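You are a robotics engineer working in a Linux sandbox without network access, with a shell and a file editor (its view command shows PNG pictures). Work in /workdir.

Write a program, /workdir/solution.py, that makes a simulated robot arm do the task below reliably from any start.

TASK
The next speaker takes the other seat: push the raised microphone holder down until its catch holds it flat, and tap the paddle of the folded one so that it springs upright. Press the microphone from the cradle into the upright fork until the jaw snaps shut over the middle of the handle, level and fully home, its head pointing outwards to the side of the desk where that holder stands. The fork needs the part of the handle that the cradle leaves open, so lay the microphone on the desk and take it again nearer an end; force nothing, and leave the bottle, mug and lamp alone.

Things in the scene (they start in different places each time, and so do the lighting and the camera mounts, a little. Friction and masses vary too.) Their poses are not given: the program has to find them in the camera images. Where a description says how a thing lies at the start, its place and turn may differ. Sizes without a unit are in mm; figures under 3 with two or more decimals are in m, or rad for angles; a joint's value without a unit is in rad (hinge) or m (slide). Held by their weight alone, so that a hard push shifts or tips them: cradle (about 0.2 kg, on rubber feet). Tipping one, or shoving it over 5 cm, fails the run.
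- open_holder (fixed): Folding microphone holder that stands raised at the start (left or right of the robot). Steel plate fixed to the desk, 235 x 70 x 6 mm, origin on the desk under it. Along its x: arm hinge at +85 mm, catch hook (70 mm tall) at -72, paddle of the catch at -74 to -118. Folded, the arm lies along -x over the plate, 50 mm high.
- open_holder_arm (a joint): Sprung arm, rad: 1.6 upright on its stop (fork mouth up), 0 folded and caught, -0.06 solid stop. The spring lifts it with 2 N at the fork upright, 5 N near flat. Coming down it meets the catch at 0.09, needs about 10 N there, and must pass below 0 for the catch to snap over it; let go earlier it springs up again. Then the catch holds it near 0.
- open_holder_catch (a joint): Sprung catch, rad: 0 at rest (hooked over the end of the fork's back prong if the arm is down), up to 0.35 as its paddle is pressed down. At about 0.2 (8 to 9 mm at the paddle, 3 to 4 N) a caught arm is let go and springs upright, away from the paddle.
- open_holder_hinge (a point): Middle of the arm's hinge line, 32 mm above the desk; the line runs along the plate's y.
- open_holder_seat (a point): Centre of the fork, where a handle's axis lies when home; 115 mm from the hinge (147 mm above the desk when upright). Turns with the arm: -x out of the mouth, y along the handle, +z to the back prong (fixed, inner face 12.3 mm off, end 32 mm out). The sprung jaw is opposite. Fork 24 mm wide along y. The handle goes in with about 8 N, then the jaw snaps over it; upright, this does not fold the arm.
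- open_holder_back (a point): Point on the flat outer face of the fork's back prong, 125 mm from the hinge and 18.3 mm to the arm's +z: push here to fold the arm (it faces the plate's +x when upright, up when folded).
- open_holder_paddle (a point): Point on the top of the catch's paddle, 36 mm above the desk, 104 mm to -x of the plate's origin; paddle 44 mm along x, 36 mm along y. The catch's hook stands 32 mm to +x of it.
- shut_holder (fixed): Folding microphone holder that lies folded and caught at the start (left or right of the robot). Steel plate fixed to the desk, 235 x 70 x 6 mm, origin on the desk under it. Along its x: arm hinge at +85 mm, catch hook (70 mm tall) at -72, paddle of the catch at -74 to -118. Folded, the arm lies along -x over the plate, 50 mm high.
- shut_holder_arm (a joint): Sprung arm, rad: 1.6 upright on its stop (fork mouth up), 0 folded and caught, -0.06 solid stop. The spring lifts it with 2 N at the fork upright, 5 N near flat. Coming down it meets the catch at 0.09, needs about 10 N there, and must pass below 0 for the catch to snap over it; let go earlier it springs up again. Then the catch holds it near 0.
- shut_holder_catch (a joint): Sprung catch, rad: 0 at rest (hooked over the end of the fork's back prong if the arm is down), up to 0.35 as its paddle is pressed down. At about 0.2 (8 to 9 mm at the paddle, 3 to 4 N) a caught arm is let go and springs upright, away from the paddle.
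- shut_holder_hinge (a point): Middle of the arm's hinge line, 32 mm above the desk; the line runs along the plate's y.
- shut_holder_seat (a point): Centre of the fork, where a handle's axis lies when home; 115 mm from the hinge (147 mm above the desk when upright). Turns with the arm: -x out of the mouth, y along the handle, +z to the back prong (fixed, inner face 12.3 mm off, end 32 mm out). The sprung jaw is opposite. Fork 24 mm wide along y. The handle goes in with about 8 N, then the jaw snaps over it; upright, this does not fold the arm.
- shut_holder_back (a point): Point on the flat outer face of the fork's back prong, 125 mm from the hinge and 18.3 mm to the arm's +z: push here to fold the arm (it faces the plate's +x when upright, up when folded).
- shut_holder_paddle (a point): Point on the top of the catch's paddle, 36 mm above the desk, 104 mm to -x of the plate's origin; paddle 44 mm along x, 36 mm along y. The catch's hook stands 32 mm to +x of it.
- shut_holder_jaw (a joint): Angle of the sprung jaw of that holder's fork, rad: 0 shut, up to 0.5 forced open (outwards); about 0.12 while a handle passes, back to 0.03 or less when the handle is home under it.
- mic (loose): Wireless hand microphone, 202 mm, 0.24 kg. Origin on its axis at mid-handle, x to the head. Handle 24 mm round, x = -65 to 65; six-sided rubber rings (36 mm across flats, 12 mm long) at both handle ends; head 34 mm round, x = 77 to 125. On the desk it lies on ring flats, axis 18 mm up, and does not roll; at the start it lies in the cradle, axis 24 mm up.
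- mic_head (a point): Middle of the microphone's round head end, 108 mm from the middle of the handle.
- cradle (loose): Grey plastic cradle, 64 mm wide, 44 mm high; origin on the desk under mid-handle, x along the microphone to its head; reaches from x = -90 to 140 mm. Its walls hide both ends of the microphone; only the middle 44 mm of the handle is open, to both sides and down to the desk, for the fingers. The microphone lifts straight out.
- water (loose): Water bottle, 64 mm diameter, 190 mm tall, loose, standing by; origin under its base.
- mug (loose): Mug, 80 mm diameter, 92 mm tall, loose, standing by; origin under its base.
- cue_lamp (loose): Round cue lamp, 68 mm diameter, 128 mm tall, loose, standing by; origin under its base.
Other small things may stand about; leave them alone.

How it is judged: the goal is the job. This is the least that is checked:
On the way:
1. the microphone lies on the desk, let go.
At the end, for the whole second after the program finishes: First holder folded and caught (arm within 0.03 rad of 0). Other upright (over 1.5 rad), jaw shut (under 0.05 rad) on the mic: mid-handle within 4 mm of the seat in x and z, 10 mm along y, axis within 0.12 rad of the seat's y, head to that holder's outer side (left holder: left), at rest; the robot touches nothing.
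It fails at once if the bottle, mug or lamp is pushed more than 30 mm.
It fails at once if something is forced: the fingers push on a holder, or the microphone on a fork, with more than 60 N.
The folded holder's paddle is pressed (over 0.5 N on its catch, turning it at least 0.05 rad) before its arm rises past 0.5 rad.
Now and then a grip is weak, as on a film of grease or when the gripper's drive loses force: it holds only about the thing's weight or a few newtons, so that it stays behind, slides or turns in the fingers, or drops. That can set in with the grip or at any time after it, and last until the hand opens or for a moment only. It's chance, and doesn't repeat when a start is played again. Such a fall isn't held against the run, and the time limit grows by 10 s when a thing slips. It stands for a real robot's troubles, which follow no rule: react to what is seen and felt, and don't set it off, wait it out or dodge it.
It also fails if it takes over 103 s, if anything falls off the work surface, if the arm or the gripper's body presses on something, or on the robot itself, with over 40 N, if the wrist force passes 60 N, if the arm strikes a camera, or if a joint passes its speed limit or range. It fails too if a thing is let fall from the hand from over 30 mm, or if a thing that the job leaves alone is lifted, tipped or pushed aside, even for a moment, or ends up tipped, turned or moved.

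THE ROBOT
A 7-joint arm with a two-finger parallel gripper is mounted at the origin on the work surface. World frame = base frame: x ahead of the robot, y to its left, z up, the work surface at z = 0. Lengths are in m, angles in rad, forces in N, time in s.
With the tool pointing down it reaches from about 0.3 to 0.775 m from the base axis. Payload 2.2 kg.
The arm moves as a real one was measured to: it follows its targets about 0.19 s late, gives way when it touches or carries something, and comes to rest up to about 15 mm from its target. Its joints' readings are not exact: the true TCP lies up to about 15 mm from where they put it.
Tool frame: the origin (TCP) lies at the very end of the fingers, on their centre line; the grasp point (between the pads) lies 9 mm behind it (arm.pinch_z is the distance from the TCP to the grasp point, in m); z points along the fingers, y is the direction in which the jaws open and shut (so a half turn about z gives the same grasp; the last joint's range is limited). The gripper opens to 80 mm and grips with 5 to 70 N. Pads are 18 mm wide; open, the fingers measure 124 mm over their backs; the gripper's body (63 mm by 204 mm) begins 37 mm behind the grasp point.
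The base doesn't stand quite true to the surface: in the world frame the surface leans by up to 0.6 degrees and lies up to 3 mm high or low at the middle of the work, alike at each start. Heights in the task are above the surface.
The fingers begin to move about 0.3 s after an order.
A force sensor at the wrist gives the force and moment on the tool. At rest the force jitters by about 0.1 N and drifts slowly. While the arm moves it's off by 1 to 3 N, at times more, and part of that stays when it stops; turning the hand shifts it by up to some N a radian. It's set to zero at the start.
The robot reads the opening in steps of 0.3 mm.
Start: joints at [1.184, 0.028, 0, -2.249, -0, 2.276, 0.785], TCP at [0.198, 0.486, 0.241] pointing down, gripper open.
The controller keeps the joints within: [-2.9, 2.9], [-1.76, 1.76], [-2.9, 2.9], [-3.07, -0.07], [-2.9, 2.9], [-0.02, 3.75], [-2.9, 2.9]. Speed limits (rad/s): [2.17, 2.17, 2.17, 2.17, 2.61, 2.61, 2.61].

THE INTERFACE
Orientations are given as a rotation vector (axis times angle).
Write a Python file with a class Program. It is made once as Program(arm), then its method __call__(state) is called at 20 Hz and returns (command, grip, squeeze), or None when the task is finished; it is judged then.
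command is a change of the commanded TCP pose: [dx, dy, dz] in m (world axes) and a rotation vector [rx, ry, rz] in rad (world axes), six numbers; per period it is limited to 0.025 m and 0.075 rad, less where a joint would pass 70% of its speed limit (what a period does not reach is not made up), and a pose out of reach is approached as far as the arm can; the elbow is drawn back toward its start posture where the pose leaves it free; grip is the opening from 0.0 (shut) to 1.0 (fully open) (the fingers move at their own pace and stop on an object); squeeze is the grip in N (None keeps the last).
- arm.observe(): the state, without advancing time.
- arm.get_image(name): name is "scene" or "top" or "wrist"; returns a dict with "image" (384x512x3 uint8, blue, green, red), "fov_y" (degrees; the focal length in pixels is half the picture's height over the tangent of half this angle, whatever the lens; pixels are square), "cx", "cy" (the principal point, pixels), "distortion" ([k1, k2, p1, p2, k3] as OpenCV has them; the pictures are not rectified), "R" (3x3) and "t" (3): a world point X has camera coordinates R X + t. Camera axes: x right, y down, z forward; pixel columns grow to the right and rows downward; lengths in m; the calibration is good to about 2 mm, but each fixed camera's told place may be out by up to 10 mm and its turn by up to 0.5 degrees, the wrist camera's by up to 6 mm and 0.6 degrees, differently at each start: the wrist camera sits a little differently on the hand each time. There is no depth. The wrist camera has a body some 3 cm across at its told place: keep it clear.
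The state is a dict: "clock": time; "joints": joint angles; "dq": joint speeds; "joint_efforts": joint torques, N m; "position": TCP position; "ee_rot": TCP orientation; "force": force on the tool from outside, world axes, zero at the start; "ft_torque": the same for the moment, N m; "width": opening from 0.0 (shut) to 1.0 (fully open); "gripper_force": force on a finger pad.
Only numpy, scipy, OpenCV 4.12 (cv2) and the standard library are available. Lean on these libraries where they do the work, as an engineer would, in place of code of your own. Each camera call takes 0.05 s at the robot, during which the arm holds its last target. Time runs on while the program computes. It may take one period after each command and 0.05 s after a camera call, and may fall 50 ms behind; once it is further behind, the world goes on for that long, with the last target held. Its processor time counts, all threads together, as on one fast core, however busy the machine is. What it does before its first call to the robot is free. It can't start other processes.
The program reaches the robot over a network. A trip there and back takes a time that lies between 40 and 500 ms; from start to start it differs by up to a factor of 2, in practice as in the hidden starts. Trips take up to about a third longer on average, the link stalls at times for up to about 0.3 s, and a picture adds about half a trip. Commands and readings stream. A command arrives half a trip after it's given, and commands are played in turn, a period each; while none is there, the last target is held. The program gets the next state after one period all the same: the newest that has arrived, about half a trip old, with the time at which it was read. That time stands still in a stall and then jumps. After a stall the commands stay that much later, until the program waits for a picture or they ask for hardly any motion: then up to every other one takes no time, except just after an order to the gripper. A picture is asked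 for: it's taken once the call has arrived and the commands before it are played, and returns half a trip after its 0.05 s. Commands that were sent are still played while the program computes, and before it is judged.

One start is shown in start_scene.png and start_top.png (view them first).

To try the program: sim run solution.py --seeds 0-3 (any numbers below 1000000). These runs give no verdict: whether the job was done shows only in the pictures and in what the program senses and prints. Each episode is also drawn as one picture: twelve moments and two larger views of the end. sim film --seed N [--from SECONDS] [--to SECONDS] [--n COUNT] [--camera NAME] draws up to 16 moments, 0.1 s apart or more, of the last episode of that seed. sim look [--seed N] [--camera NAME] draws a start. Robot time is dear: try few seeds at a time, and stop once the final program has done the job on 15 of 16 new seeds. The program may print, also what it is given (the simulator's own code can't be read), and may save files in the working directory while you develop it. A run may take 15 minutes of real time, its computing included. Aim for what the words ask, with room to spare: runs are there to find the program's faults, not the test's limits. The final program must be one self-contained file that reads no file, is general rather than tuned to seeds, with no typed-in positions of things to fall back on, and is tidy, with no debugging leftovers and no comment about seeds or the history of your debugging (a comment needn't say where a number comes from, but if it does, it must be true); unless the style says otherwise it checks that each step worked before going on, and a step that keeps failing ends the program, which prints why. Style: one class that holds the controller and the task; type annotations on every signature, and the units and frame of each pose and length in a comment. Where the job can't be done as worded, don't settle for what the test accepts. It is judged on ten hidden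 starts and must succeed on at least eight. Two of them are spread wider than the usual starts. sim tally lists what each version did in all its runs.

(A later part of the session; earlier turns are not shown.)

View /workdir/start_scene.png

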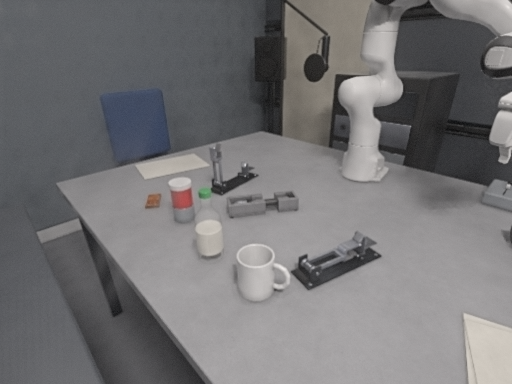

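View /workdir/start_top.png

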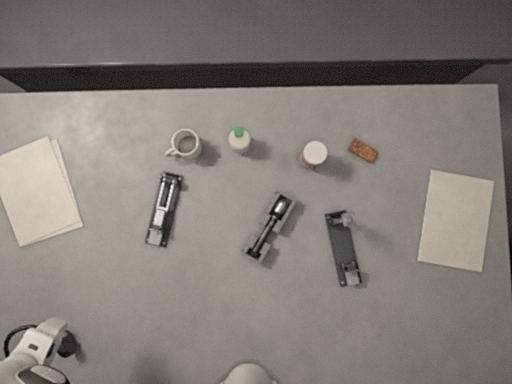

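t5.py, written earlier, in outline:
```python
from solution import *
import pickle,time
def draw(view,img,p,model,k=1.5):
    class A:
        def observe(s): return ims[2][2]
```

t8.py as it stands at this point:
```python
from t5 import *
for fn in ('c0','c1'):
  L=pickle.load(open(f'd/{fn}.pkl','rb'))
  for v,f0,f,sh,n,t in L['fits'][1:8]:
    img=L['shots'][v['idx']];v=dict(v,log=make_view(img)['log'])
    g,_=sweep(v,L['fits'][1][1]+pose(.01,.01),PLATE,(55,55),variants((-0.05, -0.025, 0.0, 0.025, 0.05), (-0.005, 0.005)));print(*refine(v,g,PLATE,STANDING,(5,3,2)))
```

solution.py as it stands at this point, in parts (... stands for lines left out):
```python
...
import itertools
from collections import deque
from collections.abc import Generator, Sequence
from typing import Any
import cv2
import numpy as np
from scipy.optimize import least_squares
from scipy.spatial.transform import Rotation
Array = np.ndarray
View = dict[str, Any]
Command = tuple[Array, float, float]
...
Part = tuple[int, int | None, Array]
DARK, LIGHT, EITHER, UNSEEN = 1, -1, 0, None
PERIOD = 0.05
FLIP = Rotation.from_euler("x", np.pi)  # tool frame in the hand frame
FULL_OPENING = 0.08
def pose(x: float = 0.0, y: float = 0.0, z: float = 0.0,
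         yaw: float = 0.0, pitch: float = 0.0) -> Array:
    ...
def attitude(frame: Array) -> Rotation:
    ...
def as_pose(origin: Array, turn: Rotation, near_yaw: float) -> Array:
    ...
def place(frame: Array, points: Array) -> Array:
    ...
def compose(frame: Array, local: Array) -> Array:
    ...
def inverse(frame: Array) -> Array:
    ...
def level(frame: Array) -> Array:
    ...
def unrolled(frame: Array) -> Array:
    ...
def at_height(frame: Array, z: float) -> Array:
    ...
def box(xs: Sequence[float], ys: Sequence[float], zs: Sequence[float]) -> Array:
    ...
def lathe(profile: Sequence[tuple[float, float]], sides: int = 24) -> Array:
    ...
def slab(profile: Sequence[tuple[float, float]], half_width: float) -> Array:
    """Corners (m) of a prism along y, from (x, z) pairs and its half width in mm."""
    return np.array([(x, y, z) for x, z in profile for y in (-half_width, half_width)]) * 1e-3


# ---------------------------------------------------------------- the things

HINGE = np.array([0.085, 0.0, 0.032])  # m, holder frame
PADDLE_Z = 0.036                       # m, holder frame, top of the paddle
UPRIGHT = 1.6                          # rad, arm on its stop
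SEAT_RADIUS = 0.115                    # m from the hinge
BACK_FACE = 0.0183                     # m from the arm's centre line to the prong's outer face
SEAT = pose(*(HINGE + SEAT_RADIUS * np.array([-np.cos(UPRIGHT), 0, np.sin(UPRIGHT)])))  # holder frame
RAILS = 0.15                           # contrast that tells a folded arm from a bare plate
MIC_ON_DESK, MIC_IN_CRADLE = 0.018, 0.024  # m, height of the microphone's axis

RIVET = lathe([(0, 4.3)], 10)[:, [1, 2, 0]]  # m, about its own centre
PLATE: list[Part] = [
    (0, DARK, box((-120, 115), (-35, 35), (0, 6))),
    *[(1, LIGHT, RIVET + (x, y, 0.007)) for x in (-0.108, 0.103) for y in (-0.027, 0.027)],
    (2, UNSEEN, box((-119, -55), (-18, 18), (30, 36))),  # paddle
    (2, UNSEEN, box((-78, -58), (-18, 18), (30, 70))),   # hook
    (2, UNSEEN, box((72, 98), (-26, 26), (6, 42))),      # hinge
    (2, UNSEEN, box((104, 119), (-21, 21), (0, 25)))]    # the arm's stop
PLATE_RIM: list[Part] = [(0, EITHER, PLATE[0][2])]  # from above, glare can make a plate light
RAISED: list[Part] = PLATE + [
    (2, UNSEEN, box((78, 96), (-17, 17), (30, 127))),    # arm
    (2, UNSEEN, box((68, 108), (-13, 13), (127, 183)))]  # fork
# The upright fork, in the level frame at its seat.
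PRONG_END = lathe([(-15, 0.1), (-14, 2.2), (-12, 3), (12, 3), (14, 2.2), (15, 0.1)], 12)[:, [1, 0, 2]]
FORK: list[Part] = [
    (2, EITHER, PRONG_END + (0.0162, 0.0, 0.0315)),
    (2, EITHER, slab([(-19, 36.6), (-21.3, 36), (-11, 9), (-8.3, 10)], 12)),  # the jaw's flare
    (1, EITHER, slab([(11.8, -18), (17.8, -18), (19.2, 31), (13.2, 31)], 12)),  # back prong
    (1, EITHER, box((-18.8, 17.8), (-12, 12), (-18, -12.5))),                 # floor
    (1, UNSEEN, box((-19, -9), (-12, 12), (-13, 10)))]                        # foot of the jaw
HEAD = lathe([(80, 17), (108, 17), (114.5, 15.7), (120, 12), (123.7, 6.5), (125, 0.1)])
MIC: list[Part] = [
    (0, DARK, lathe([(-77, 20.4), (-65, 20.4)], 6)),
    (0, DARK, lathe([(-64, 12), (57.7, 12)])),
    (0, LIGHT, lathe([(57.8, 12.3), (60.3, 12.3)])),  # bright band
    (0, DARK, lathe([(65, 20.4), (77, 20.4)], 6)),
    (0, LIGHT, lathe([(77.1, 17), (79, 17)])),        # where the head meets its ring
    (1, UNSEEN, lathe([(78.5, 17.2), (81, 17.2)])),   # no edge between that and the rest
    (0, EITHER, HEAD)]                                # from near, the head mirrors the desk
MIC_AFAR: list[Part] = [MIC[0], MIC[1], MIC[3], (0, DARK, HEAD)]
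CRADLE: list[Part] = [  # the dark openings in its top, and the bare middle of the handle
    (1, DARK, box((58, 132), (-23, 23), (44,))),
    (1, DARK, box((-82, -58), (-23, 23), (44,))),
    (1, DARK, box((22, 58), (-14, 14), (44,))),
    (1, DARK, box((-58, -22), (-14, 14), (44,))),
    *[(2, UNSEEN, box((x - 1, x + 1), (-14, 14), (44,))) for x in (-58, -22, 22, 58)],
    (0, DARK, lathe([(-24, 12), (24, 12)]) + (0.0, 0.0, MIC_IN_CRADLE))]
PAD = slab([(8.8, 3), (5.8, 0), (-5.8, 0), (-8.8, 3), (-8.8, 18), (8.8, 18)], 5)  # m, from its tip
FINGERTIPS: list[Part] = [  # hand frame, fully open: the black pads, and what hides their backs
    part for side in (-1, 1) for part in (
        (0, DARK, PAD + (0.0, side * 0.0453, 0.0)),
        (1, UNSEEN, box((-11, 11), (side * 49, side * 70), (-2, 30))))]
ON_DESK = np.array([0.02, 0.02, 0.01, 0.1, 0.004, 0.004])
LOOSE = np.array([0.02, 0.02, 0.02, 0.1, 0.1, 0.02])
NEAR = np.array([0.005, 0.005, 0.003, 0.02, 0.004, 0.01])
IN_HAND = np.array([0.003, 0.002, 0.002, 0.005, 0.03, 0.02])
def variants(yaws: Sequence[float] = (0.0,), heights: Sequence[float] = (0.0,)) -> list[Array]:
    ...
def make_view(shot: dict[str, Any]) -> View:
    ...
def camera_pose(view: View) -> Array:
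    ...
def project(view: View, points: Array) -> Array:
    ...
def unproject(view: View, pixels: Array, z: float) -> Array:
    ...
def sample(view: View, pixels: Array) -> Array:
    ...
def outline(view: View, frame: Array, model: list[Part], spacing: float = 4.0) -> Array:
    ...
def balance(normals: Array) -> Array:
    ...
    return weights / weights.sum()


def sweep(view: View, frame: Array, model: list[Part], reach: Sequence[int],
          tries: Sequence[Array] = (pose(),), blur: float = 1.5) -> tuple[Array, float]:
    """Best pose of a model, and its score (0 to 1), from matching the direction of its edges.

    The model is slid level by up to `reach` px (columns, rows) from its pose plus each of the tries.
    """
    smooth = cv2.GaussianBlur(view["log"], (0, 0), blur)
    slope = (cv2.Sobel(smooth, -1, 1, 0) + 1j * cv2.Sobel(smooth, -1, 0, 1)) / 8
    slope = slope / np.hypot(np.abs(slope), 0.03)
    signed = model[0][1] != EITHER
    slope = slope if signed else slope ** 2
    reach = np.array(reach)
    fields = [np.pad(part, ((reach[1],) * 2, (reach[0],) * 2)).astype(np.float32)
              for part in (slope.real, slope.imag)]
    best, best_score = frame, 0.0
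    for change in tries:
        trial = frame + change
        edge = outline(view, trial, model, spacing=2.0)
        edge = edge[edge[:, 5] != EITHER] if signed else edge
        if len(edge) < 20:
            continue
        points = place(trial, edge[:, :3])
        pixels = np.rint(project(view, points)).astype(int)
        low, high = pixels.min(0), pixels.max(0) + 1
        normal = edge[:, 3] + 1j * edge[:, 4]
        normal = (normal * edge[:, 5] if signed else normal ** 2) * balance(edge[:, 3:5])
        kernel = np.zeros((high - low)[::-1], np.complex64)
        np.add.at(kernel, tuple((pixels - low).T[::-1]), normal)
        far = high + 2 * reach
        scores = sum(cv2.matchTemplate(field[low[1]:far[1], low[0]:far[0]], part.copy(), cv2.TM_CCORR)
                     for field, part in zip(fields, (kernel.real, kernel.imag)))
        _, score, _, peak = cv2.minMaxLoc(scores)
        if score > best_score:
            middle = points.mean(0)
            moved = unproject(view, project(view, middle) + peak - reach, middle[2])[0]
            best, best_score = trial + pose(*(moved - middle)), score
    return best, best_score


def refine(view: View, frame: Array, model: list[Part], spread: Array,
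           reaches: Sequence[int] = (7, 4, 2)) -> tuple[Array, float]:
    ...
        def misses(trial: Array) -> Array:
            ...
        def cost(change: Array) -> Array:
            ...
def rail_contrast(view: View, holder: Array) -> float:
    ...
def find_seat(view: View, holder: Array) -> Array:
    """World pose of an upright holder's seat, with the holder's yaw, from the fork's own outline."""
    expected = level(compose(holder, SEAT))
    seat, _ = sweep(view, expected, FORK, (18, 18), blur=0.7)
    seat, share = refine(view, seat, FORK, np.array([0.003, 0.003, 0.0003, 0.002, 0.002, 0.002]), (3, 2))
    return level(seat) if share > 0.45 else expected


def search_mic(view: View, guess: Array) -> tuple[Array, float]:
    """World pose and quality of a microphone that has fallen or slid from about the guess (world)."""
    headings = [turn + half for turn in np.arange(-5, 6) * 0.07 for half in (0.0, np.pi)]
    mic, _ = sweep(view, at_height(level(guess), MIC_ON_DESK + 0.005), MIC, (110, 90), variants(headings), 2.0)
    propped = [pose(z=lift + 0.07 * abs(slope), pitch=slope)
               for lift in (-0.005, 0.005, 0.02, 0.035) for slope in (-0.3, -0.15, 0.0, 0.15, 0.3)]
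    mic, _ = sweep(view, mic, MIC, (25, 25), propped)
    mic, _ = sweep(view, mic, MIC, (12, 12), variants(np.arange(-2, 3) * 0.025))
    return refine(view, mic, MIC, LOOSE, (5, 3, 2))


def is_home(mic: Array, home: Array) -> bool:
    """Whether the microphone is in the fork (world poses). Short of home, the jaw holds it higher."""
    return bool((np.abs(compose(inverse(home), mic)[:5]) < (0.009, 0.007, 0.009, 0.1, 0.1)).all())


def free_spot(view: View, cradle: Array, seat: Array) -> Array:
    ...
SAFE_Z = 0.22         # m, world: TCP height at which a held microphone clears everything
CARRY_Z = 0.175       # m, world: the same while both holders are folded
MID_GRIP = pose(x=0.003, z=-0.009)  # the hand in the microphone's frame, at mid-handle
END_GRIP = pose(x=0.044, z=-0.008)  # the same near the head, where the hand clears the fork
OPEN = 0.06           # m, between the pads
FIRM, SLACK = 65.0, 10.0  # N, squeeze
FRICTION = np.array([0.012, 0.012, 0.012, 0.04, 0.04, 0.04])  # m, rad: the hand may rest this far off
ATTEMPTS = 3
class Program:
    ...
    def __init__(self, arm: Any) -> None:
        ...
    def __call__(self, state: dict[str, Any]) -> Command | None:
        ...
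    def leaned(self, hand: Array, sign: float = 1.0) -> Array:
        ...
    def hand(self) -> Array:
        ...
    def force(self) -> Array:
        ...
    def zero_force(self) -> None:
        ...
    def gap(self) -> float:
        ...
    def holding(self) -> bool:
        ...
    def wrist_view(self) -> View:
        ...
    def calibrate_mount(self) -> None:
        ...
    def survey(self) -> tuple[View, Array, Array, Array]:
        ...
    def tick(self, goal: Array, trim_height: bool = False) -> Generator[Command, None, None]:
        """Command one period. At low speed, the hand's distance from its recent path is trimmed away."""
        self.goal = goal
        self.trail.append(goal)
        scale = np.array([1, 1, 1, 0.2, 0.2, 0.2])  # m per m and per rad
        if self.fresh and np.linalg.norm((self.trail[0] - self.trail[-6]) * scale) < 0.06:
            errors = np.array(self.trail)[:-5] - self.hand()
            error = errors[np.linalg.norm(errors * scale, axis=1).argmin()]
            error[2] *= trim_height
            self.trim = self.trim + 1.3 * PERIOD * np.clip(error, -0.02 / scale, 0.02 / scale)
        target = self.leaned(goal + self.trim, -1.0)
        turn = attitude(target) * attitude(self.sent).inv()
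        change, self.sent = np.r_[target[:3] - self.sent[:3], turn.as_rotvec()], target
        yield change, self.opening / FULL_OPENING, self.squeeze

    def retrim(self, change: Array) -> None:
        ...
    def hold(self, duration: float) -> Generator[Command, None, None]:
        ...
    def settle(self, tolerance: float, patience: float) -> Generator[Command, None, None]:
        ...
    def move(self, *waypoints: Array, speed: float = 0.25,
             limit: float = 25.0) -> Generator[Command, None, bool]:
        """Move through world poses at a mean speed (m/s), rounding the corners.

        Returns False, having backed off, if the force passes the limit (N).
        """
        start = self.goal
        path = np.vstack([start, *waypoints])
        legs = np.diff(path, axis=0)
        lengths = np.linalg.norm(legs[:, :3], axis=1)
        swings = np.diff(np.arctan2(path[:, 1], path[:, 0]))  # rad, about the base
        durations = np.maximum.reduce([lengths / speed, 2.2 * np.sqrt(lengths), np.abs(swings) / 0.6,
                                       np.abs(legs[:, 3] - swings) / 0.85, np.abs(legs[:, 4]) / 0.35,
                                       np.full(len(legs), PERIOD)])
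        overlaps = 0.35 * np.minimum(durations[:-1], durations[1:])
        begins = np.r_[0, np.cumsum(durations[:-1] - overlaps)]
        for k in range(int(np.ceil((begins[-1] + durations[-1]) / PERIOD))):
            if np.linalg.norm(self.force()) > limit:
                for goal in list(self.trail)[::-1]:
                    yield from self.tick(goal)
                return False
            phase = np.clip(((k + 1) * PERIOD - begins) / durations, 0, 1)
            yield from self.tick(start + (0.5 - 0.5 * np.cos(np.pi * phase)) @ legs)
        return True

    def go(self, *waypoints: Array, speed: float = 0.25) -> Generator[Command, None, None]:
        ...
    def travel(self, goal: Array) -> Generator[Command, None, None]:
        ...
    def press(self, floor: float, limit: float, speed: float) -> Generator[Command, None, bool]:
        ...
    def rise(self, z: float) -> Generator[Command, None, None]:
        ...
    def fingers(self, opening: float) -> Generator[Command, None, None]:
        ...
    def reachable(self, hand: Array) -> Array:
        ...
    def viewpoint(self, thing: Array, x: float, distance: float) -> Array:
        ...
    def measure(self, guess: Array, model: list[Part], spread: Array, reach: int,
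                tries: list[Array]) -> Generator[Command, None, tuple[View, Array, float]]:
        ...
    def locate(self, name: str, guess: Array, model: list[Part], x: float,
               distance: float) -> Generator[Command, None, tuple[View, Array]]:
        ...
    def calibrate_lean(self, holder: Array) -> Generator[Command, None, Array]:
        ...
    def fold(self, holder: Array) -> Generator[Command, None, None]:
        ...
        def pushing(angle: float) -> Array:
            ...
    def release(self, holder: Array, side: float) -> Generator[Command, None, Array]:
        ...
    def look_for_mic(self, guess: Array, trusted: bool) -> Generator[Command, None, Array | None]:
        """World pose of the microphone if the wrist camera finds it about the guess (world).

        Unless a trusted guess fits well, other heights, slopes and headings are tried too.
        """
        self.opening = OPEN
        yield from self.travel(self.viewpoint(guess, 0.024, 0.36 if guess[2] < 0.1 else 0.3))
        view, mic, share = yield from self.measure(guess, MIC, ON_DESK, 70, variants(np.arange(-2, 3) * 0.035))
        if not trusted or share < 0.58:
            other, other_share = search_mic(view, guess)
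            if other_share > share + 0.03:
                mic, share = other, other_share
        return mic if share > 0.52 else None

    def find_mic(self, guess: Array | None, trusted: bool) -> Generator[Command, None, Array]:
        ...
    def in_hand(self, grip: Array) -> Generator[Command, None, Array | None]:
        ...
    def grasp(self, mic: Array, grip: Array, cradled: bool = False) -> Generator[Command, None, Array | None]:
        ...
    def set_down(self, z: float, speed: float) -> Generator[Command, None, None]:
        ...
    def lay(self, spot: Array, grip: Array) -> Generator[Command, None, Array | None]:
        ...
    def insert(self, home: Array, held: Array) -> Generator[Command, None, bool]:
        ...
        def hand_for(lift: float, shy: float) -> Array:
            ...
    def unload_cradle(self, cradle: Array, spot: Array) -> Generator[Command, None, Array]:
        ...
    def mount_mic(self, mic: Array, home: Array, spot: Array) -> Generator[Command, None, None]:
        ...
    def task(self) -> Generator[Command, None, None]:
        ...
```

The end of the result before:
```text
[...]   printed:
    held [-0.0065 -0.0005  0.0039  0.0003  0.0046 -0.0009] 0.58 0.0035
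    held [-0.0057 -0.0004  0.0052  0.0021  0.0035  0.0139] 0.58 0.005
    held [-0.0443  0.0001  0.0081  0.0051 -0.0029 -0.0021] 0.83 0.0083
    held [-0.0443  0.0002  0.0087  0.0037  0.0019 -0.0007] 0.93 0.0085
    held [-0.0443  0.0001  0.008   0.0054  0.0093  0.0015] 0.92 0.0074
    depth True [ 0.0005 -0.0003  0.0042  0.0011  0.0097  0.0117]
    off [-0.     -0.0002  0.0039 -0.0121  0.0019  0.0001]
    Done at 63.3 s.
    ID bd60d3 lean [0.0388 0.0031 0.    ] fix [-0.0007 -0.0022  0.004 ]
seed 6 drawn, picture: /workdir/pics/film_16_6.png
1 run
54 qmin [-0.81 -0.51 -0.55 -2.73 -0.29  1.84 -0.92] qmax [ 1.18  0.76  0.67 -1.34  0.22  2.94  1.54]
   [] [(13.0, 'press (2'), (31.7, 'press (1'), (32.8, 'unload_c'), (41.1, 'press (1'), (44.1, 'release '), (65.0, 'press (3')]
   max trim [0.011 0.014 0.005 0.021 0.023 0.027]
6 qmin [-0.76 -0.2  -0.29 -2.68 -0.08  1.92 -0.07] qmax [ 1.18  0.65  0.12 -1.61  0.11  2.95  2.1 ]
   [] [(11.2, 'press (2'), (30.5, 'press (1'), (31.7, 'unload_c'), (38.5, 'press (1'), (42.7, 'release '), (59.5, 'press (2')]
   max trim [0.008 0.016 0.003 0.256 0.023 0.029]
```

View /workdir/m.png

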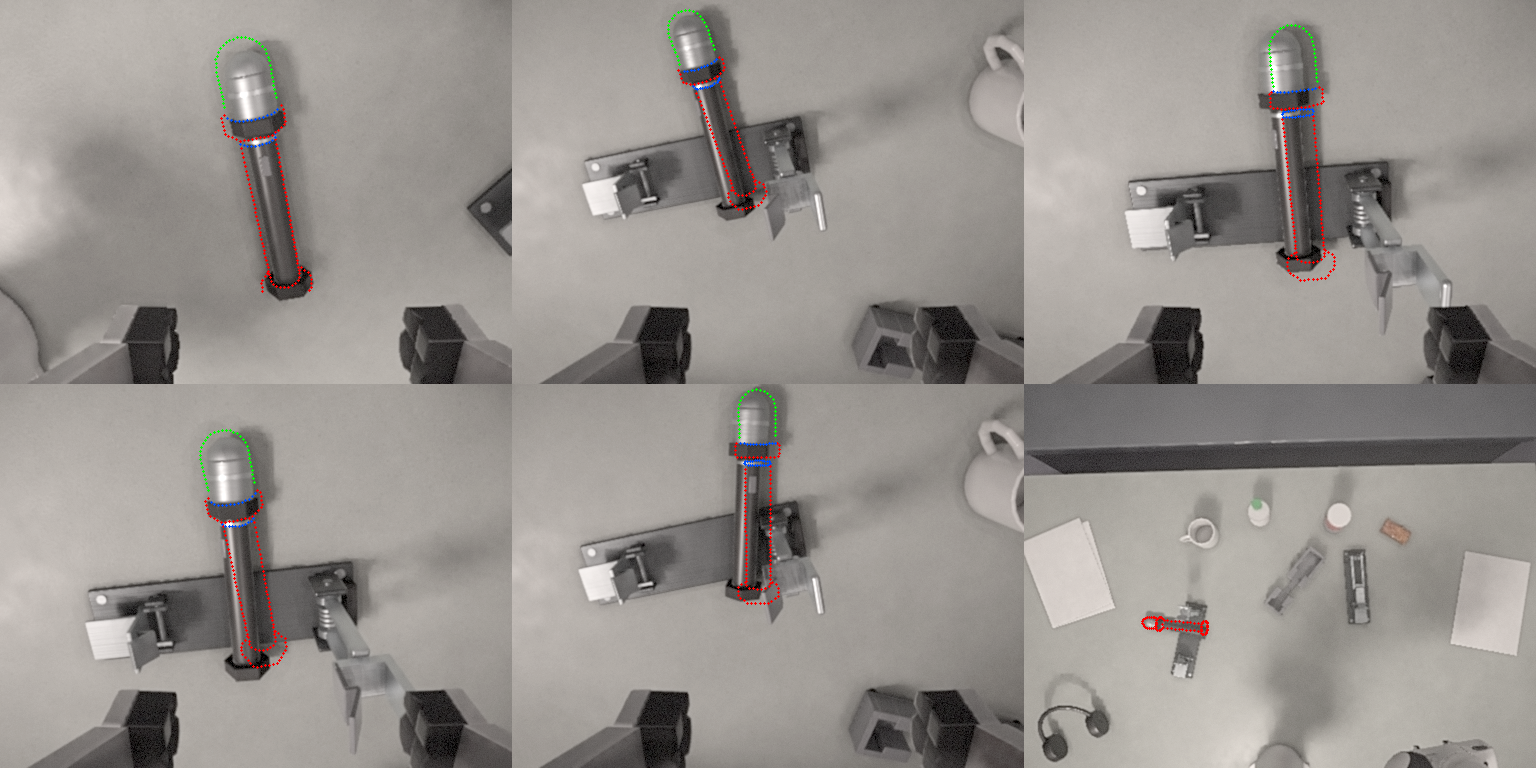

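```bash
cd /workdir; python3 - <<'E'
import pickle,numpy as np
np.set_printoptions(precision=3,suppress=True,linewidth=170)
L=pickle.load(open('d/s6.pkl','rb'));lg=L['log']
i=next(i for i,l in enumerate(lg) if abs(l[2][3])>.1)
for l in lg[i-14:i+40:3]: print(round(l[0]['clock'],2),l[1],l[3],l[2])
E
cat > t11.py <<'E'
from t5 import *
import solution,re
src=open('solution.py').read()
D=[]
for fn in ('slip54','s0','s1','s92','s71','s6','s54'):
    L=pickle.load(open(f'd/{fn}.pkl','rb'));seen=set()
    for v,f0,f,sh,n,t in L['fits']:
        if n=='MIC' and np.linalg.norm(v['eye']-f[:3])>.25 and f[2]<.03 and v['idx'] not in seen or (fn=='slip54' and n=='MIC' and round(t) in(82,121) and v['idx'] not in seen):
            seen.add(v['idx']);img=L['shots'][v['idx']];D.append((fn,t,dict(v,log=make_view(img)['log']),img['image'],f0))
import sys
ns={};exec(src.replace("np.abs(slope), 0.03)","np.abs(slope), %s)"%sys.argv[1]),ns);o=[]
for fn,t,v,img,f0 in D:
    r,sh=ns['search_mic'](v,f0+pose(.02,.01,0,.1));print(fn,round(t),r,round(sh,2));o.append(draw(v,img,r,MIC,1)[:320,90:410])
while len(o)%5:o.append(o[0]*0)
cv2.imwrite('m.png',np.vstack([np.hstack(o[i:i+5]) for i in range(0,len(o),5)]))
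E
python3 t11.py 0.12
```

View /workdir/m.png

```text
28.42 [ 0.428 -0.379  0.044 -1.676  0.     0.   ] [ 0.42  -0.376  0.145 -1.479 -0.001 -0.014] [-0.001  0.004 -0.002 -0.085  0.007 -0.   ]
28.57 [ 0.428 -0.379  0.037 -1.676  0.     0.   ] [ 0.422 -0.374  0.111 -1.493  0.002 -0.013] [-0.001  0.004 -0.002 -0.085  0.007 -0.   ]
28.72 [ 0.428 -0.379  0.037 -1.676  0.     0.   ] [ 0.421 -0.37   0.071 -1.508  0.004 -0.017] [-0.001  0.004 -0.002 -0.085  0.007 -0.   ]
28.87 [ 0.428 -0.379  0.037 -1.676  0.     0.   ] [ 0.419 -0.368  0.04  -1.515  0.007 -0.025] [-0.001  0.004 -0.002 -0.085  0.007 -0.   ]
29.02 [ 0.428 -0.379  0.036 -1.676  0.     0.   ] [ 0.419 -0.369  0.029 -1.517  0.01  -0.028] [-0.     0.003 -0.002 -0.091  0.007  0.002]
29.15 [ 0.428 -0.379  0.033 -1.676  0.     0.   ] [ 0.421 -0.371  0.03  -1.519  0.009 -0.022] [ 0.001  0.002 -0.002 -0.111  0.005  0.007]
29.31 [ 0.428 -0.379  0.029 -1.676  0.     0.   ] [ 0.423 -0.373  0.031 -1.52   0.009 -0.017] [ 0.002  0.    -0.002 -0.13   0.003  0.01 ]
29.47 [ 0.428 -0.379  0.026 -1.676  0.     0.   ] [ 0.424 -0.373  0.031 -1.526  0.011 -0.014] [ 0.003 -0.001 -0.002 -0.15   0.001  0.013]
29.62 [ 0.428 -0.379  0.023 -1.676  0.     0.   ] [ 0.424 -0.373  0.031 -1.541  0.01  -0.01 ] [ 0.004 -0.002 -0.002 -0.169 -0.001  0.015]
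29.77 [ 0.428 -0.379  0.019 -1.676  0.     0.   ] [ 0.425 -0.374  0.028 -1.56   0.007 -0.007] [ 0.005 -0.003 -0.002 -0.189 -0.002  0.017]
29.92 [ 0.428 -0.379  0.016 -1.676  0.     0.   ] [ 0.425 -0.375  0.025 -1.579  0.005 -0.005] [ 0.006 -0.004 -0.002 -0.208 -0.003  0.018]
30.07 [ 0.428 -0.379  0.013 -1.676  0.     0.   ] [ 0.426 -0.376  0.021 -1.599  0.002 -0.004] [ 0.006 -0.004 -0.002 -0.224 -0.004  0.019]
30.22 [ 0.428 -0.379  0.01  -1.676  0.     0.   ] [ 0.427 -0.377  0.018 -1.618  0.    -0.003] [ 0.006 -0.005 -0.002 -0.237 -0.004  0.019]
30.37 [ 0.428 -0.379  0.006 -1.676  0.     0.   ] [ 0.428 -0.378  0.014 -1.637 -0.001 -0.002] [ 0.006 -0.005 -0.002 -0.245 -0.004  0.02 ]
30.51 [ 0.428 -0.379  0.005 -1.676  0.     0.   ] [ 0.428 -0.378  0.012 -1.652 -0.002 -0.001] [ 0.006 -0.005 -0.002 -0.251 -0.004  0.02 ]
30.66 [ 0.428 -0.379  0.014 -1.676  0.     0.   ] [ 0.429 -0.379  0.012 -1.663 -0.001  0.001] [ 0.006 -0.005 -0.002 -0.254 -0.003  0.02 ]
30.8 [ 0.428 -0.379  0.015 -1.676  0.     0.   ] [ 0.429 -0.379  0.011 -1.67  -0.     0.003] [ 0.006 -0.005 -0.002 -0.255 -0.003  0.02 ]
30.96 [ 0.428 -0.379  0.015 -1.676  0.     0.   ] [ 0.43  -0.379  0.012 -1.679  0.     0.005] [ 0.006 -0.005 -0.002 -0.255 -0.003  0.019]
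slip54 46 [ 0.3443 -0.1108  0.0039  1.0474 -0.227  -0.0009] 0.69
slip54 52 [ 0.34   -0.1157  0.0193  1.0216 -0.0319 -0.0021] 0.77
slip54 63 [ 0.3284 -0.1091  0.0186  0.9943 -0.0175 -0.0009] 0.67
slip54 82 [ 0.4543  0.2926  0.0267  1.3855 -0.0206 -0.0008] 0.64
slip54 90 [ 0.444   0.2953  0.0216  1.3526 -0.0146  0.0001] 0.7
slip54 102 [0.4439 0.2963 0.0568 1.3258 0.3152 0.    ] 0.62
slip54 121 [0.4848 0.2813 0.0229 1.1235 0.2249 0.    ] 0.61
s0 52 [ 0.3528  0.0751  0.0132  1.6661 -0.0314 -0.0006] 0.64
s1 46 [ 0.4365  0.1468  0.0206  1.5162 -0.0222 -0.0007] 0.78
s92 44 [ 0.4579  0.0441  0.0669  1.2506  0.3084 -0.0003] 0.62
s71 47 [ 0.372   0.069  -0.0023  1.682   0.0171 -0.0004] 0.78
s6 44 [ 0.4305 -0.3704  0.0148  1.4391 -0.0247  0.0004] 0.77
s54 47 [ 0.2785 -0.3567  0.0753  0.6978  0.294   0.0004] 0.62
```

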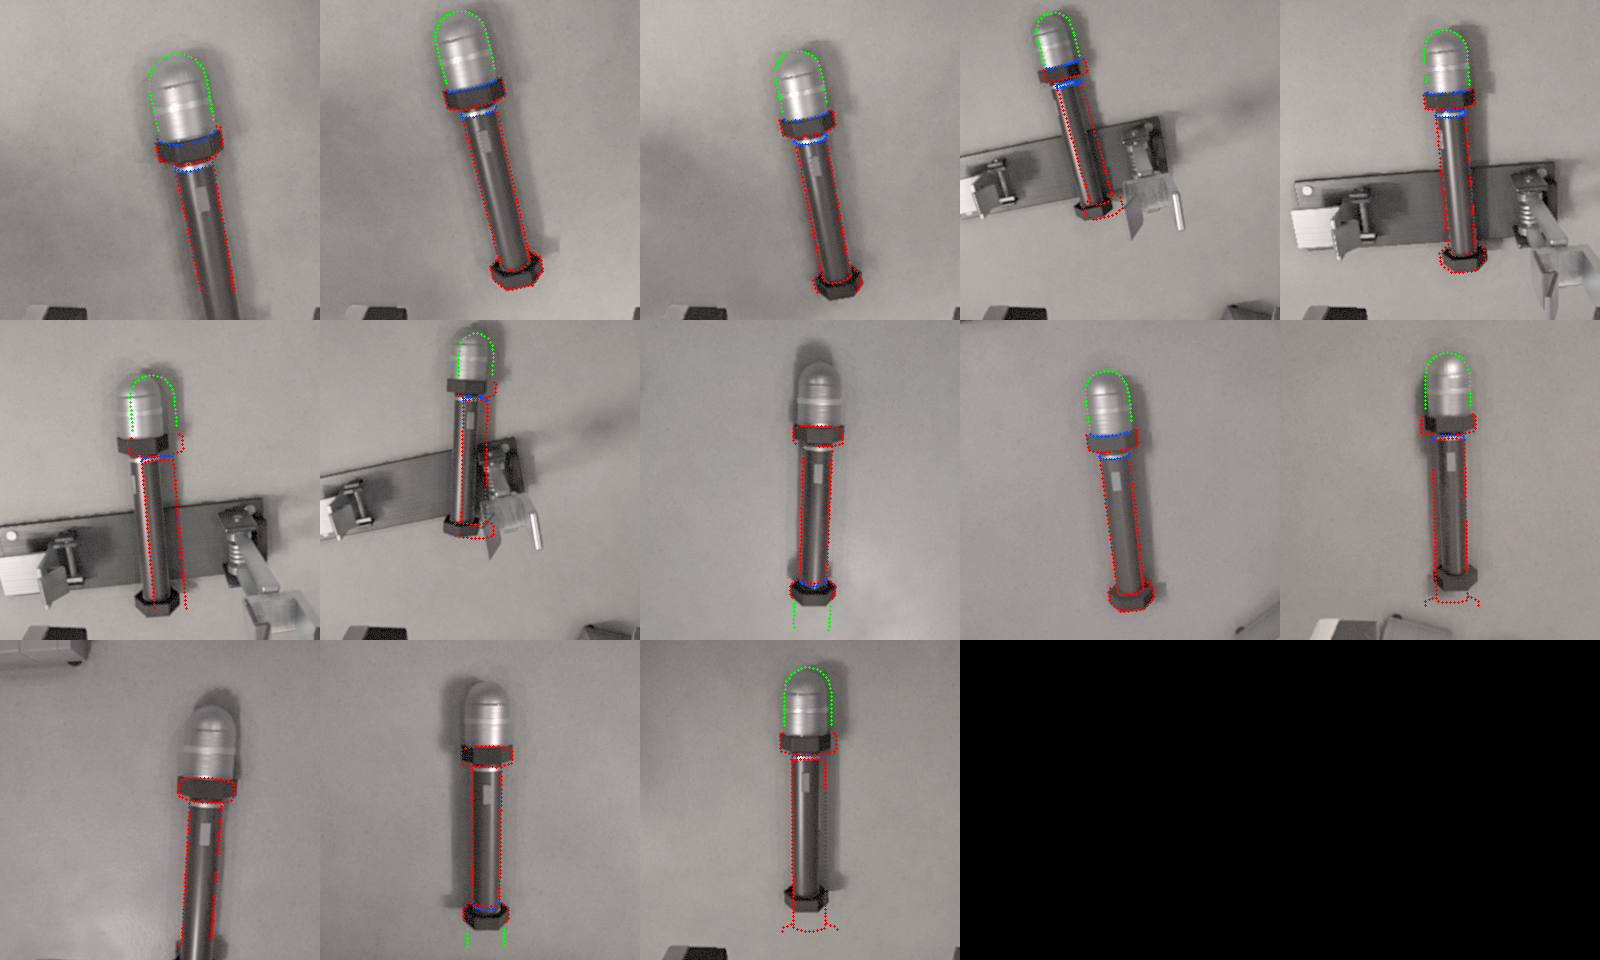

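```bash
cd /workdir; python3 - <<'E'
import pickle,numpy as np
np.set_printoptions(precision=3,suppress=True,linewidth=190)
L=pickle.load(open('d/s6.pkl','rb'));lg=L['log']
for l in [l for l in lg if 23.5<l[0]['clock']<28.6][::2]: print(round(l[0]['clock'],2),l[1][:4],l[3][:4],l[2][3].round(3),l[0]['joints'],l[0]['dq'])
E
```

```text
23.87 [0.495 0.033 0.057 0.698] [0.499 0.034 0.041 0.698] -0.044 [ 0.099  0.402 -0.026 -2.395  0.015  2.819  0.149] [ 0.002 -0.001 -0.004 -0.007 -0.001  0.001  0.002]
23.95 [0.495 0.033 0.071 0.698] [0.499 0.034 0.041 0.698] -0.044 [ 0.099  0.402 -0.026 -2.395  0.015  2.819  0.149] [-0.    -0.     0.001 -0.     0.002  0.001  0.002]
24.07 [0.495 0.033 0.092 0.698] [0.499 0.034 0.041 0.698] -0.044 [ 0.099  0.402 -0.026 -2.395  0.015  2.819  0.149] [ 0.001  0.001  0.001 -0.    -0.002  0.001 -0.001]
24.15 [0.495 0.033 0.117 0.698] [0.499 0.034 0.041 0.698] -0.044 [ 0.099  0.402 -0.026 -2.395  0.015  2.819  0.149] [-0.    -0.007  0.001 -0.001 -0.01  -0.011  0.002]
24.27 [0.495 0.033 0.141 0.698] [0.498 0.034 0.043 0.7  ] -0.044 [ 0.099  0.396 -0.026 -2.395  0.012  2.81   0.149] [-0.001 -0.106  0.001 -0.001 -0.031 -0.153  0.   ]
24.36 [0.493 0.031 0.16  0.698] [0.498 0.034 0.049 0.703] -0.045 [ 0.099  0.38  -0.027 -2.395  0.008  2.788  0.149] [ 0.    -0.252 -0.01  -0.001 -0.058 -0.321  0.002]
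24.46 [0.485 0.024 0.172 0.698] [0.499 0.034 0.063 0.706] -0.045 [ 0.099  0.345 -0.028 -2.395  0.001  2.746  0.151] [-0.003 -0.45  -0.019  0.002 -0.088 -0.514  0.041]
24.57 [0.471 0.012 0.175 0.698] [0.5   0.033 0.086 0.708] -0.045 [ 0.099  0.287 -0.03  -2.395 -0.009  2.682  0.156] [-0.003 -0.609 -0.012 -0.001 -0.097 -0.645  0.063]
24.66 [ 0.454 -0.002  0.175  0.698] [0.5   0.033 0.11  0.708] -0.045 [ 0.099  0.228 -0.031 -2.395 -0.018  2.622  0.162] [ 0.    -0.647 -0.006  0.    -0.085 -0.654  0.062]
24.77 [ 0.438 -0.015  0.175  0.698] [0.5   0.032 0.138 0.708] -0.045 [ 0.099  0.161 -0.032 -2.395 -0.026  2.556  0.167] [-0.    -0.58  -0.028 -0.021 -0.062 -0.532  0.011]
24.87 [ 0.427 -0.025  0.175  0.698] [0.496 0.028 0.157 0.705] -0.045 [ 0.099  0.107 -0.038 -2.406 -0.032  2.516  0.167] [-0.    -0.505 -0.101 -0.209 -0.062 -0.247 -0.001]
24.96 [ 0.421 -0.029  0.175  0.698] [0.488 0.02  0.166 0.697] -0.045 [ 0.098  0.065 -0.051 -2.435 -0.039  2.506  0.167] [-0.047 -0.429 -0.144 -0.417 -0.089 -0.002 -0.012]
25.06 [ 0.421 -0.029  0.175  0.694] [0.472 0.008 0.167 0.689] -0.045 [ 0.089  0.025 -0.065 -2.482 -0.048  2.506  0.158] [-0.137 -0.381 -0.153 -0.512 -0.088 -0.    -0.159]
25.15 [ 0.421 -0.034  0.175  0.665] [ 0.455 -0.006  0.165  0.685] -0.045 [ 0.074 -0.009 -0.079 -2.529 -0.056  2.506  0.14 ] [-0.186 -0.358 -0.145 -0.497 -0.085 -0.002 -0.223]
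25.27 [ 0.422 -0.042  0.175  0.609] [ 0.436 -0.021  0.164  0.682] -0.045 [ 0.052 -0.049 -0.093 -2.581 -0.064  2.506  0.115] [-0.175 -0.314 -0.088 -0.377 -0.06  -0.    -0.186]
25.34 [ 0.422 -0.054  0.175  0.526] [ 0.428 -0.027  0.164  0.681] -0.045 [ 0.04  -0.07  -0.098 -2.605 -0.068  2.506  0.103] [-0.123 -0.249 -0.031 -0.263 -0.028  0.001 -0.115]
25.47 [ 0.422 -0.07   0.175  0.419] [ 0.421 -0.031  0.166  0.678] -0.045 [ 0.031 -0.093 -0.098 -2.626 -0.069  2.506  0.098] [-0.03  -0.118  0.    -0.092 -0.003  0.001 -0.002]
25.57 [ 0.423 -0.089  0.175  0.289] [ 0.42  -0.032  0.167  0.67 ] -0.045 [ 0.027 -0.1   -0.098 -2.631 -0.069  2.506  0.101] [-0.075 -0.038  0.001 -0.016 -0.001  0.001  0.112]
25.67 [ 0.423 -0.111  0.175  0.141] [ 0.419 -0.038  0.167  0.635] -0.044 [ 0.014 -0.101 -0.098 -2.631 -0.069  2.506  0.124] [-0.165 -0.    -0.01  -0.002  0.    -0.002  0.335]
25.77 [ 0.423 -0.135  0.175 -0.022] [ 0.418 -0.047  0.167  0.569] -0.044 [-0.006 -0.101 -0.102 -2.631 -0.069  2.506  0.166] [-0.236  0.001 -0.059  0.001  0.001  0.004  0.506]
25.87 [ 0.424 -0.161  0.175 -0.197] [ 0.417 -0.062  0.167  0.476] -0.044 [-0.032 -0.101 -0.11  -2.631 -0.069  2.506  0.225] [-0.293  0.001 -0.1    0.006  0.002  0.022  0.665]
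25.94 [ 0.424 -0.188  0.175 -0.378] [ 0.415 -0.075  0.168  0.39 ] -0.044 [-0.056 -0.101 -0.118 -2.63  -0.069  2.508  0.279] [-0.329 -0.001 -0.118  0.03  -0.003  0.013  0.779]
26.01 [ 0.425 -0.215  0.175 -0.563] [ 0.414 -0.088  0.169  0.304] -0.044 [-0.078 -0.101 -0.126 -2.627 -0.069  2.508  0.334] [-0.353  0.009 -0.133  0.063  0.    -0.002  0.861]
26.17 [ 0.426 -0.242  0.175 -0.745] [ 0.413 -0.123  0.172  0.08 ] -0.044 [-0.136 -0.092 -0.149 -2.608 -0.069  2.508  0.476] [-0.371  0.113 -0.165  0.177  0.001 -0.001  0.917]
26.27 [ 0.426 -0.268  0.175 -0.921] [ 0.413 -0.148  0.174 -0.065] -0.044 [-0.173 -0.077 -0.166 -2.587 -0.069  2.508  0.567] [-0.355  0.186 -0.172  0.237  0.001  0.002  0.8  ]
26.36 [ 0.427 -0.292  0.175 -1.087] [ 0.413 -0.169  0.174 -0.177] -0.044 [-0.203 -0.059 -0.181 -2.565 -0.069  2.508  0.635] [-0.304  0.217 -0.151  0.249 -0.002  0.002  0.804]
26.46 [ 0.427 -0.314  0.175 -1.239] [ 0.414 -0.192  0.174 -0.309] -0.044 [-0.232 -0.035 -0.196 -2.537 -0.069  2.508  0.721] [-0.297  0.264 -0.161  0.307 -0.002 -0.001  0.91 ]
26.56 [ 0.427 -0.334  0.175 -1.372] [ 0.414 -0.217  0.174 -0.45 ] -0.044 [-0.262 -0.006 -0.213 -2.503 -0.067  2.508  0.813] [-0.305  0.311 -0.175  0.37   0.061  0.002  0.922]
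26.65 [ 0.428 -0.351  0.175 -1.484] [ 0.415 -0.242  0.174 -0.584] -0.044 [-0.29   0.024 -0.229 -2.467 -0.058  2.508  0.897] [-0.295  0.344 -0.173  0.417  0.121 -0.011  0.918]
26.76 [ 0.428 -0.364  0.175 -1.572] [ 0.415 -0.27   0.174 -0.746] -0.044 [-0.321  0.062 -0.247 -2.42  -0.043  2.502  0.998] [-0.265  0.363 -0.156  0.459  0.152 -0.1    0.95 ]
26.86 [ 0.428 -0.373  0.175 -1.634] [ 0.415 -0.294  0.174 -0.895] -0.044 [-0.346  0.099 -0.261 -2.373 -0.027  2.49   1.096] [-0.232  0.364 -0.138  0.468  0.163 -0.128  0.981]
26.97 [ 0.428 -0.378  0.175 -1.668] [ 0.415 -0.318  0.173 -1.048] -0.044 [-0.369  0.137 -0.274 -2.323 -0.009  2.476  1.2  ] [-0.199  0.346 -0.107  0.449  0.156 -0.136  0.929]
27.06 [ 0.428 -0.379  0.175 -1.676] [ 0.416 -0.335  0.173 -1.164] -0.044 [-0.386  0.167 -0.283 -2.283  0.004  2.464  1.281] [-0.176  0.316 -0.076  0.415  0.139 -0.128  0.837]
27.17 [ 0.428 -0.379  0.175 -1.676] [ 0.417 -0.352  0.172 -1.279] -0.044 [-0.404  0.199 -0.289 -2.242  0.018  2.45   1.364] [-0.152  0.27  -0.035  0.354  0.11  -0.107  0.683]
27.27 [ 0.428 -0.379  0.174 -1.676] [ 0.418 -0.364  0.172 -1.361] -0.044 [-0.419  0.224 -0.29  -2.21   0.027  2.441  1.424] [-0.138  0.215 -0.002  0.282  0.072 -0.091  0.521]
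27.87 [ 0.428 -0.379  0.164 -1.676] [ 0.421 -0.379  0.169 -1.47 ] -0.044 [-0.45   0.261 -0.275 -2.163  0.033  2.427  1.514] [-0.002 -0.001  0.006  0.005 -0.001 -0.003  0.005]
27.97 [ 0.428 -0.379  0.146 -1.676] [ 0.421 -0.379  0.169 -1.47 ] -0.044 [-0.451  0.261 -0.275 -2.163  0.033  2.427  1.514] [ 0.     0.001  0.    -0.001  0.001 -0.001  0.001]
28.07 [ 0.428 -0.379  0.121 -1.676] [ 0.421 -0.379  0.169 -1.471] -0.052 [-0.451  0.261 -0.275 -2.163  0.033  2.427  1.514] [-0.008 -0.002  0.009 -0.001 -0.    -0.     0.003]
28.16 [ 0.428 -0.379  0.095 -1.676] [ 0.421 -0.379  0.168 -1.471] -0.065 [-0.454  0.262 -0.272 -2.163  0.033  2.427  1.514] [-0.059  0.024  0.063 -0.001  0.001  0.001 -0.002]
28.26 [ 0.428 -0.379  0.07  -1.676] [ 0.42  -0.378  0.164 -1.471] -0.078 [-0.462  0.268 -0.263 -2.163  0.034  2.427  1.514] [-0.108  0.118  0.111 -0.001  0.036  0.001  0.001]
28.37 [ 0.428 -0.379  0.051 -1.676] [ 0.419 -0.376  0.153 -1.475] -0.085 [-0.476  0.289 -0.249 -2.163  0.042  2.437  1.514] [-0.132  0.277  0.147 -0.002  0.113  0.235  0.001]
28.47 [ 0.428 -0.379  0.039 -1.676] [ 0.421 -0.375  0.136 -1.483] -0.085 [-0.489  0.325 -0.232 -2.164  0.057  2.472  1.514] [-0.142  0.433  0.185 -0.024  0.18   0.445 -0.002]
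28.57 [ 0.428 -0.379  0.037 -1.676] [ 0.422 -0.374  0.111 -1.493] -0.085 [-0.504  0.374 -0.212 -2.166  0.076  2.522  1.514] [-0.151  0.548  0.206  0.     0.2    0.519  0.002]
```

```bash
cd /workdir; python3 - <<'E'
s=open('solution.py').read()
def rep(a,b):
    global s
    assert a in s,a
    s=s.replace(a,b)
def between(a,b,new):
    global s
    i=s.index(a);j=s.index(b,i);s=s[:i]+new+s[j:]
rep('''        target = self.leaned(goal + self.trim, -1.0)
''','''        step = self.leaned(goal + self.trim, -1.0) - self.sent
        target = self.sent + step / max(1.0, np.linalg.norm(step[:3]) / 0.024, np.linalg.norm(step[3:]) / 0.072)
''')
rep("np.abs(legs[:, 3] - swings) / 0.85, np.abs(legs[:, 4]) / 0.35,","np.abs(legs[:, 3] - swings) / 0.95, np.abs(legs[:, 3:]).max(1) / 0.88,")
rep("MIC_AFAR: list[Part] =","MIC_RINGS: list[Part] = [MIC[0], MIC[3]]  # clear of the handle's highlight and shadow\nMIC_AFAR: list[Part] =")
rep("blur: float = 1.5) -> tuple","blur: float = 1.5,\n          faint: float = 0.03) -> tuple")
rep("np.hypot(np.abs(slope), 0.03)","np.hypot(np.abs(slope), faint)")
rep("from its pose plus each of the tries.\n","from its pose plus each of the tries.\n    The picture is blurred by `blur` px, and edges with less slope than `faint` per px count less.\n")
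between("def search_mic(","def is_home(",'''def band_contrast(view: View, mic: Array) -> float:
    """Contrast along the handle just behind the head's ring, where the bright band is."""
    grid = np.stack(np.meshgrid(np.arange(0.05, 0.0625, 0.001), np.arange(-0.006, 0.007, 0.002),
                                [0.011], indexing="ij"), -1)[:, :, 0]  # m, microphone frame
    profile = sample(view, project(view, place(mic, grid))).mean(1)
    return float(profile.max() - np.median(profile[:4]))


def search_mic(view: View, guess: Array) -> tuple[Array, float]:
    """World pose and quality of a microphone that has fallen or slid from about the guess (world).

    It is taken to lie flat on the desk unless it fits clearly better propped up on something.
    """
    flat = at_height(level(guess), MIC_ON_DESK + 0.003)
    mic, score = sweep(view, flat, MIC_RINGS, (110, 70), variants(np.arange(-8, 9) * 0.04), 1.5, 0.12)
    ways = [pose(z=lift + 0.07 * abs(slope), pitch=slope)
            for lift in (0.0, 0.015, 0.03) for slope in (-0.3, -0.15, 0.0, 0.15, 0.3)]
    propped, propped_score = sweep(view, mic, MIC_RINGS, (25, 25), ways, 1.5, 0.12)
    mic, spread = (propped, LOOSE) if propped_score > score + 0.1 else (mic, ON_DESK)
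    flipped = compose(mic, pose(yaw=np.pi))
    mic = flipped if band_contrast(view, flipped) > band_contrast(view, mic) else mic
    return refine(view, mic, MIC, spread, (3, 2))


''')
open('solution.py','w').write(s)
E
sed -i 's/^ns={};exec.*/ns=vars(solution);o=[]/; s/print(fn,round(t),r,round(sh,2))/print(fn,round(t),r,round(sh,2),band_contrast(v,r),band_contrast(v,compose(r,pose(yaw=np.pi))))/' t11.py; python3 t11.py
```

View /workdir/m.png

```text
slip54 46 [ 0.34   -0.1129  0.0187  1.0099 -0.0002 -0.    ] 0.63 0.6821990013122559 0.006817817687988281
slip54 52 [ 0.3413 -0.1141  0.0205  1.027  -0.0004 -0.0001] 0.57 0.7257981300354004 0.009797096252441406
slip54 63 [ 0.3294 -0.109   0.0172  1.0031 -0.0003 -0.0001] 0.67 0.6697678565979004 0.005749702453613281
slip54 82 [ 0.4457  0.2942  0.0223  1.3622 -0.0191 -0.0008] 0.72 0.6043148040771484 0.002528667449951172
slip54 90 [ 0.4459  0.2949  0.0214  1.3709 -0.0138 -0.0008] 0.67 0.5799040794372559 0.002327442169189453
slip54 102 [ 0.4327  0.2958  0.0205  1.3228 -0.0008 -0.    ] 0.63 0.596369743347168 0.00408935546875
slip54 121 [ 0.4769  0.2862  0.0238  1.0989 -0.0155  0.0006] 0.72 0.6452369689941406 0.0036902427673339844
s0 52 [ 0.3537  0.0708  0.0219 -1.4759  0.0003  0.0001] 0.73 0.7412071228027344 0.006399631500244141
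s1 46 [ 0.4365  0.1463  0.0188  1.5173 -0.001  -0.    ] 0.79 0.5357780456542969 0.0012373924255371094
s92 44 [ 0.4569  0.0389  0.0185  1.2585 -0.0004 -0.    ] 0.72 0.650052547454834 0.005552768707275391
s71 47 [ 0.3731  0.0631  0.0209 -1.4531 -0.0001  0.0001] 0.72 0.7335128784179688 0.007046222686767578
s6 44 [ 0.4302 -0.3749  0.0233 -1.7034  0.0003  0.    ] 0.77 0.6712741851806641 0.0025992393493652344
s54 47 [ 0.2731 -0.3583  0.018   0.6991 -0.0001 -0.    ] 0.62 0.6484827995300293 0.00015211105346679688
```

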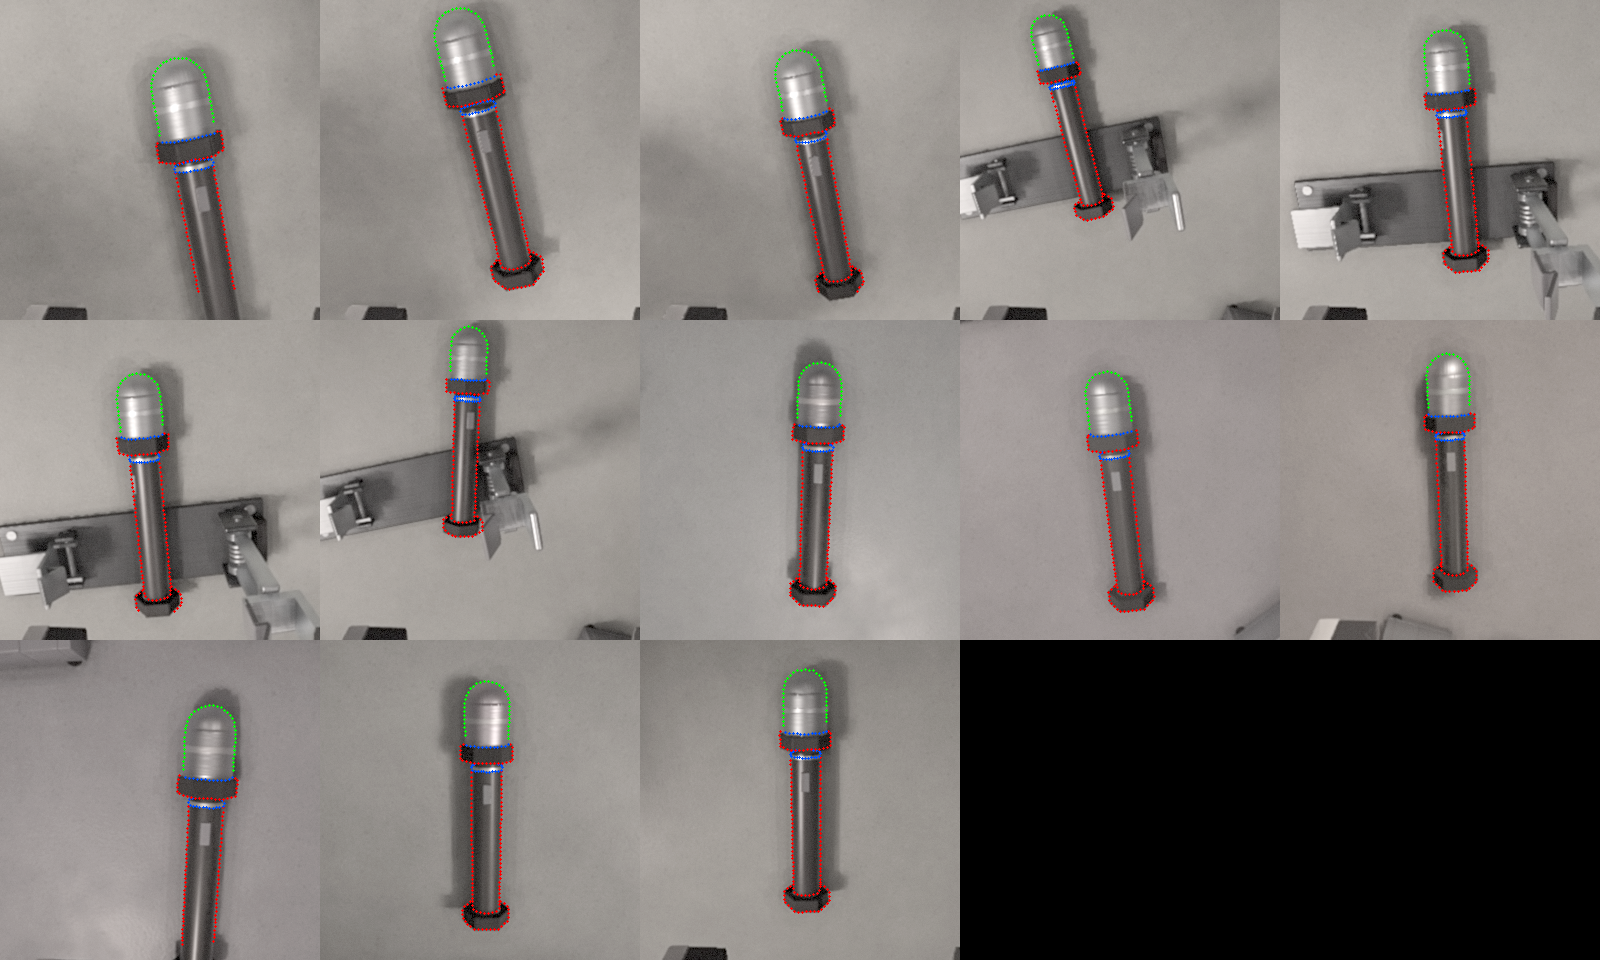

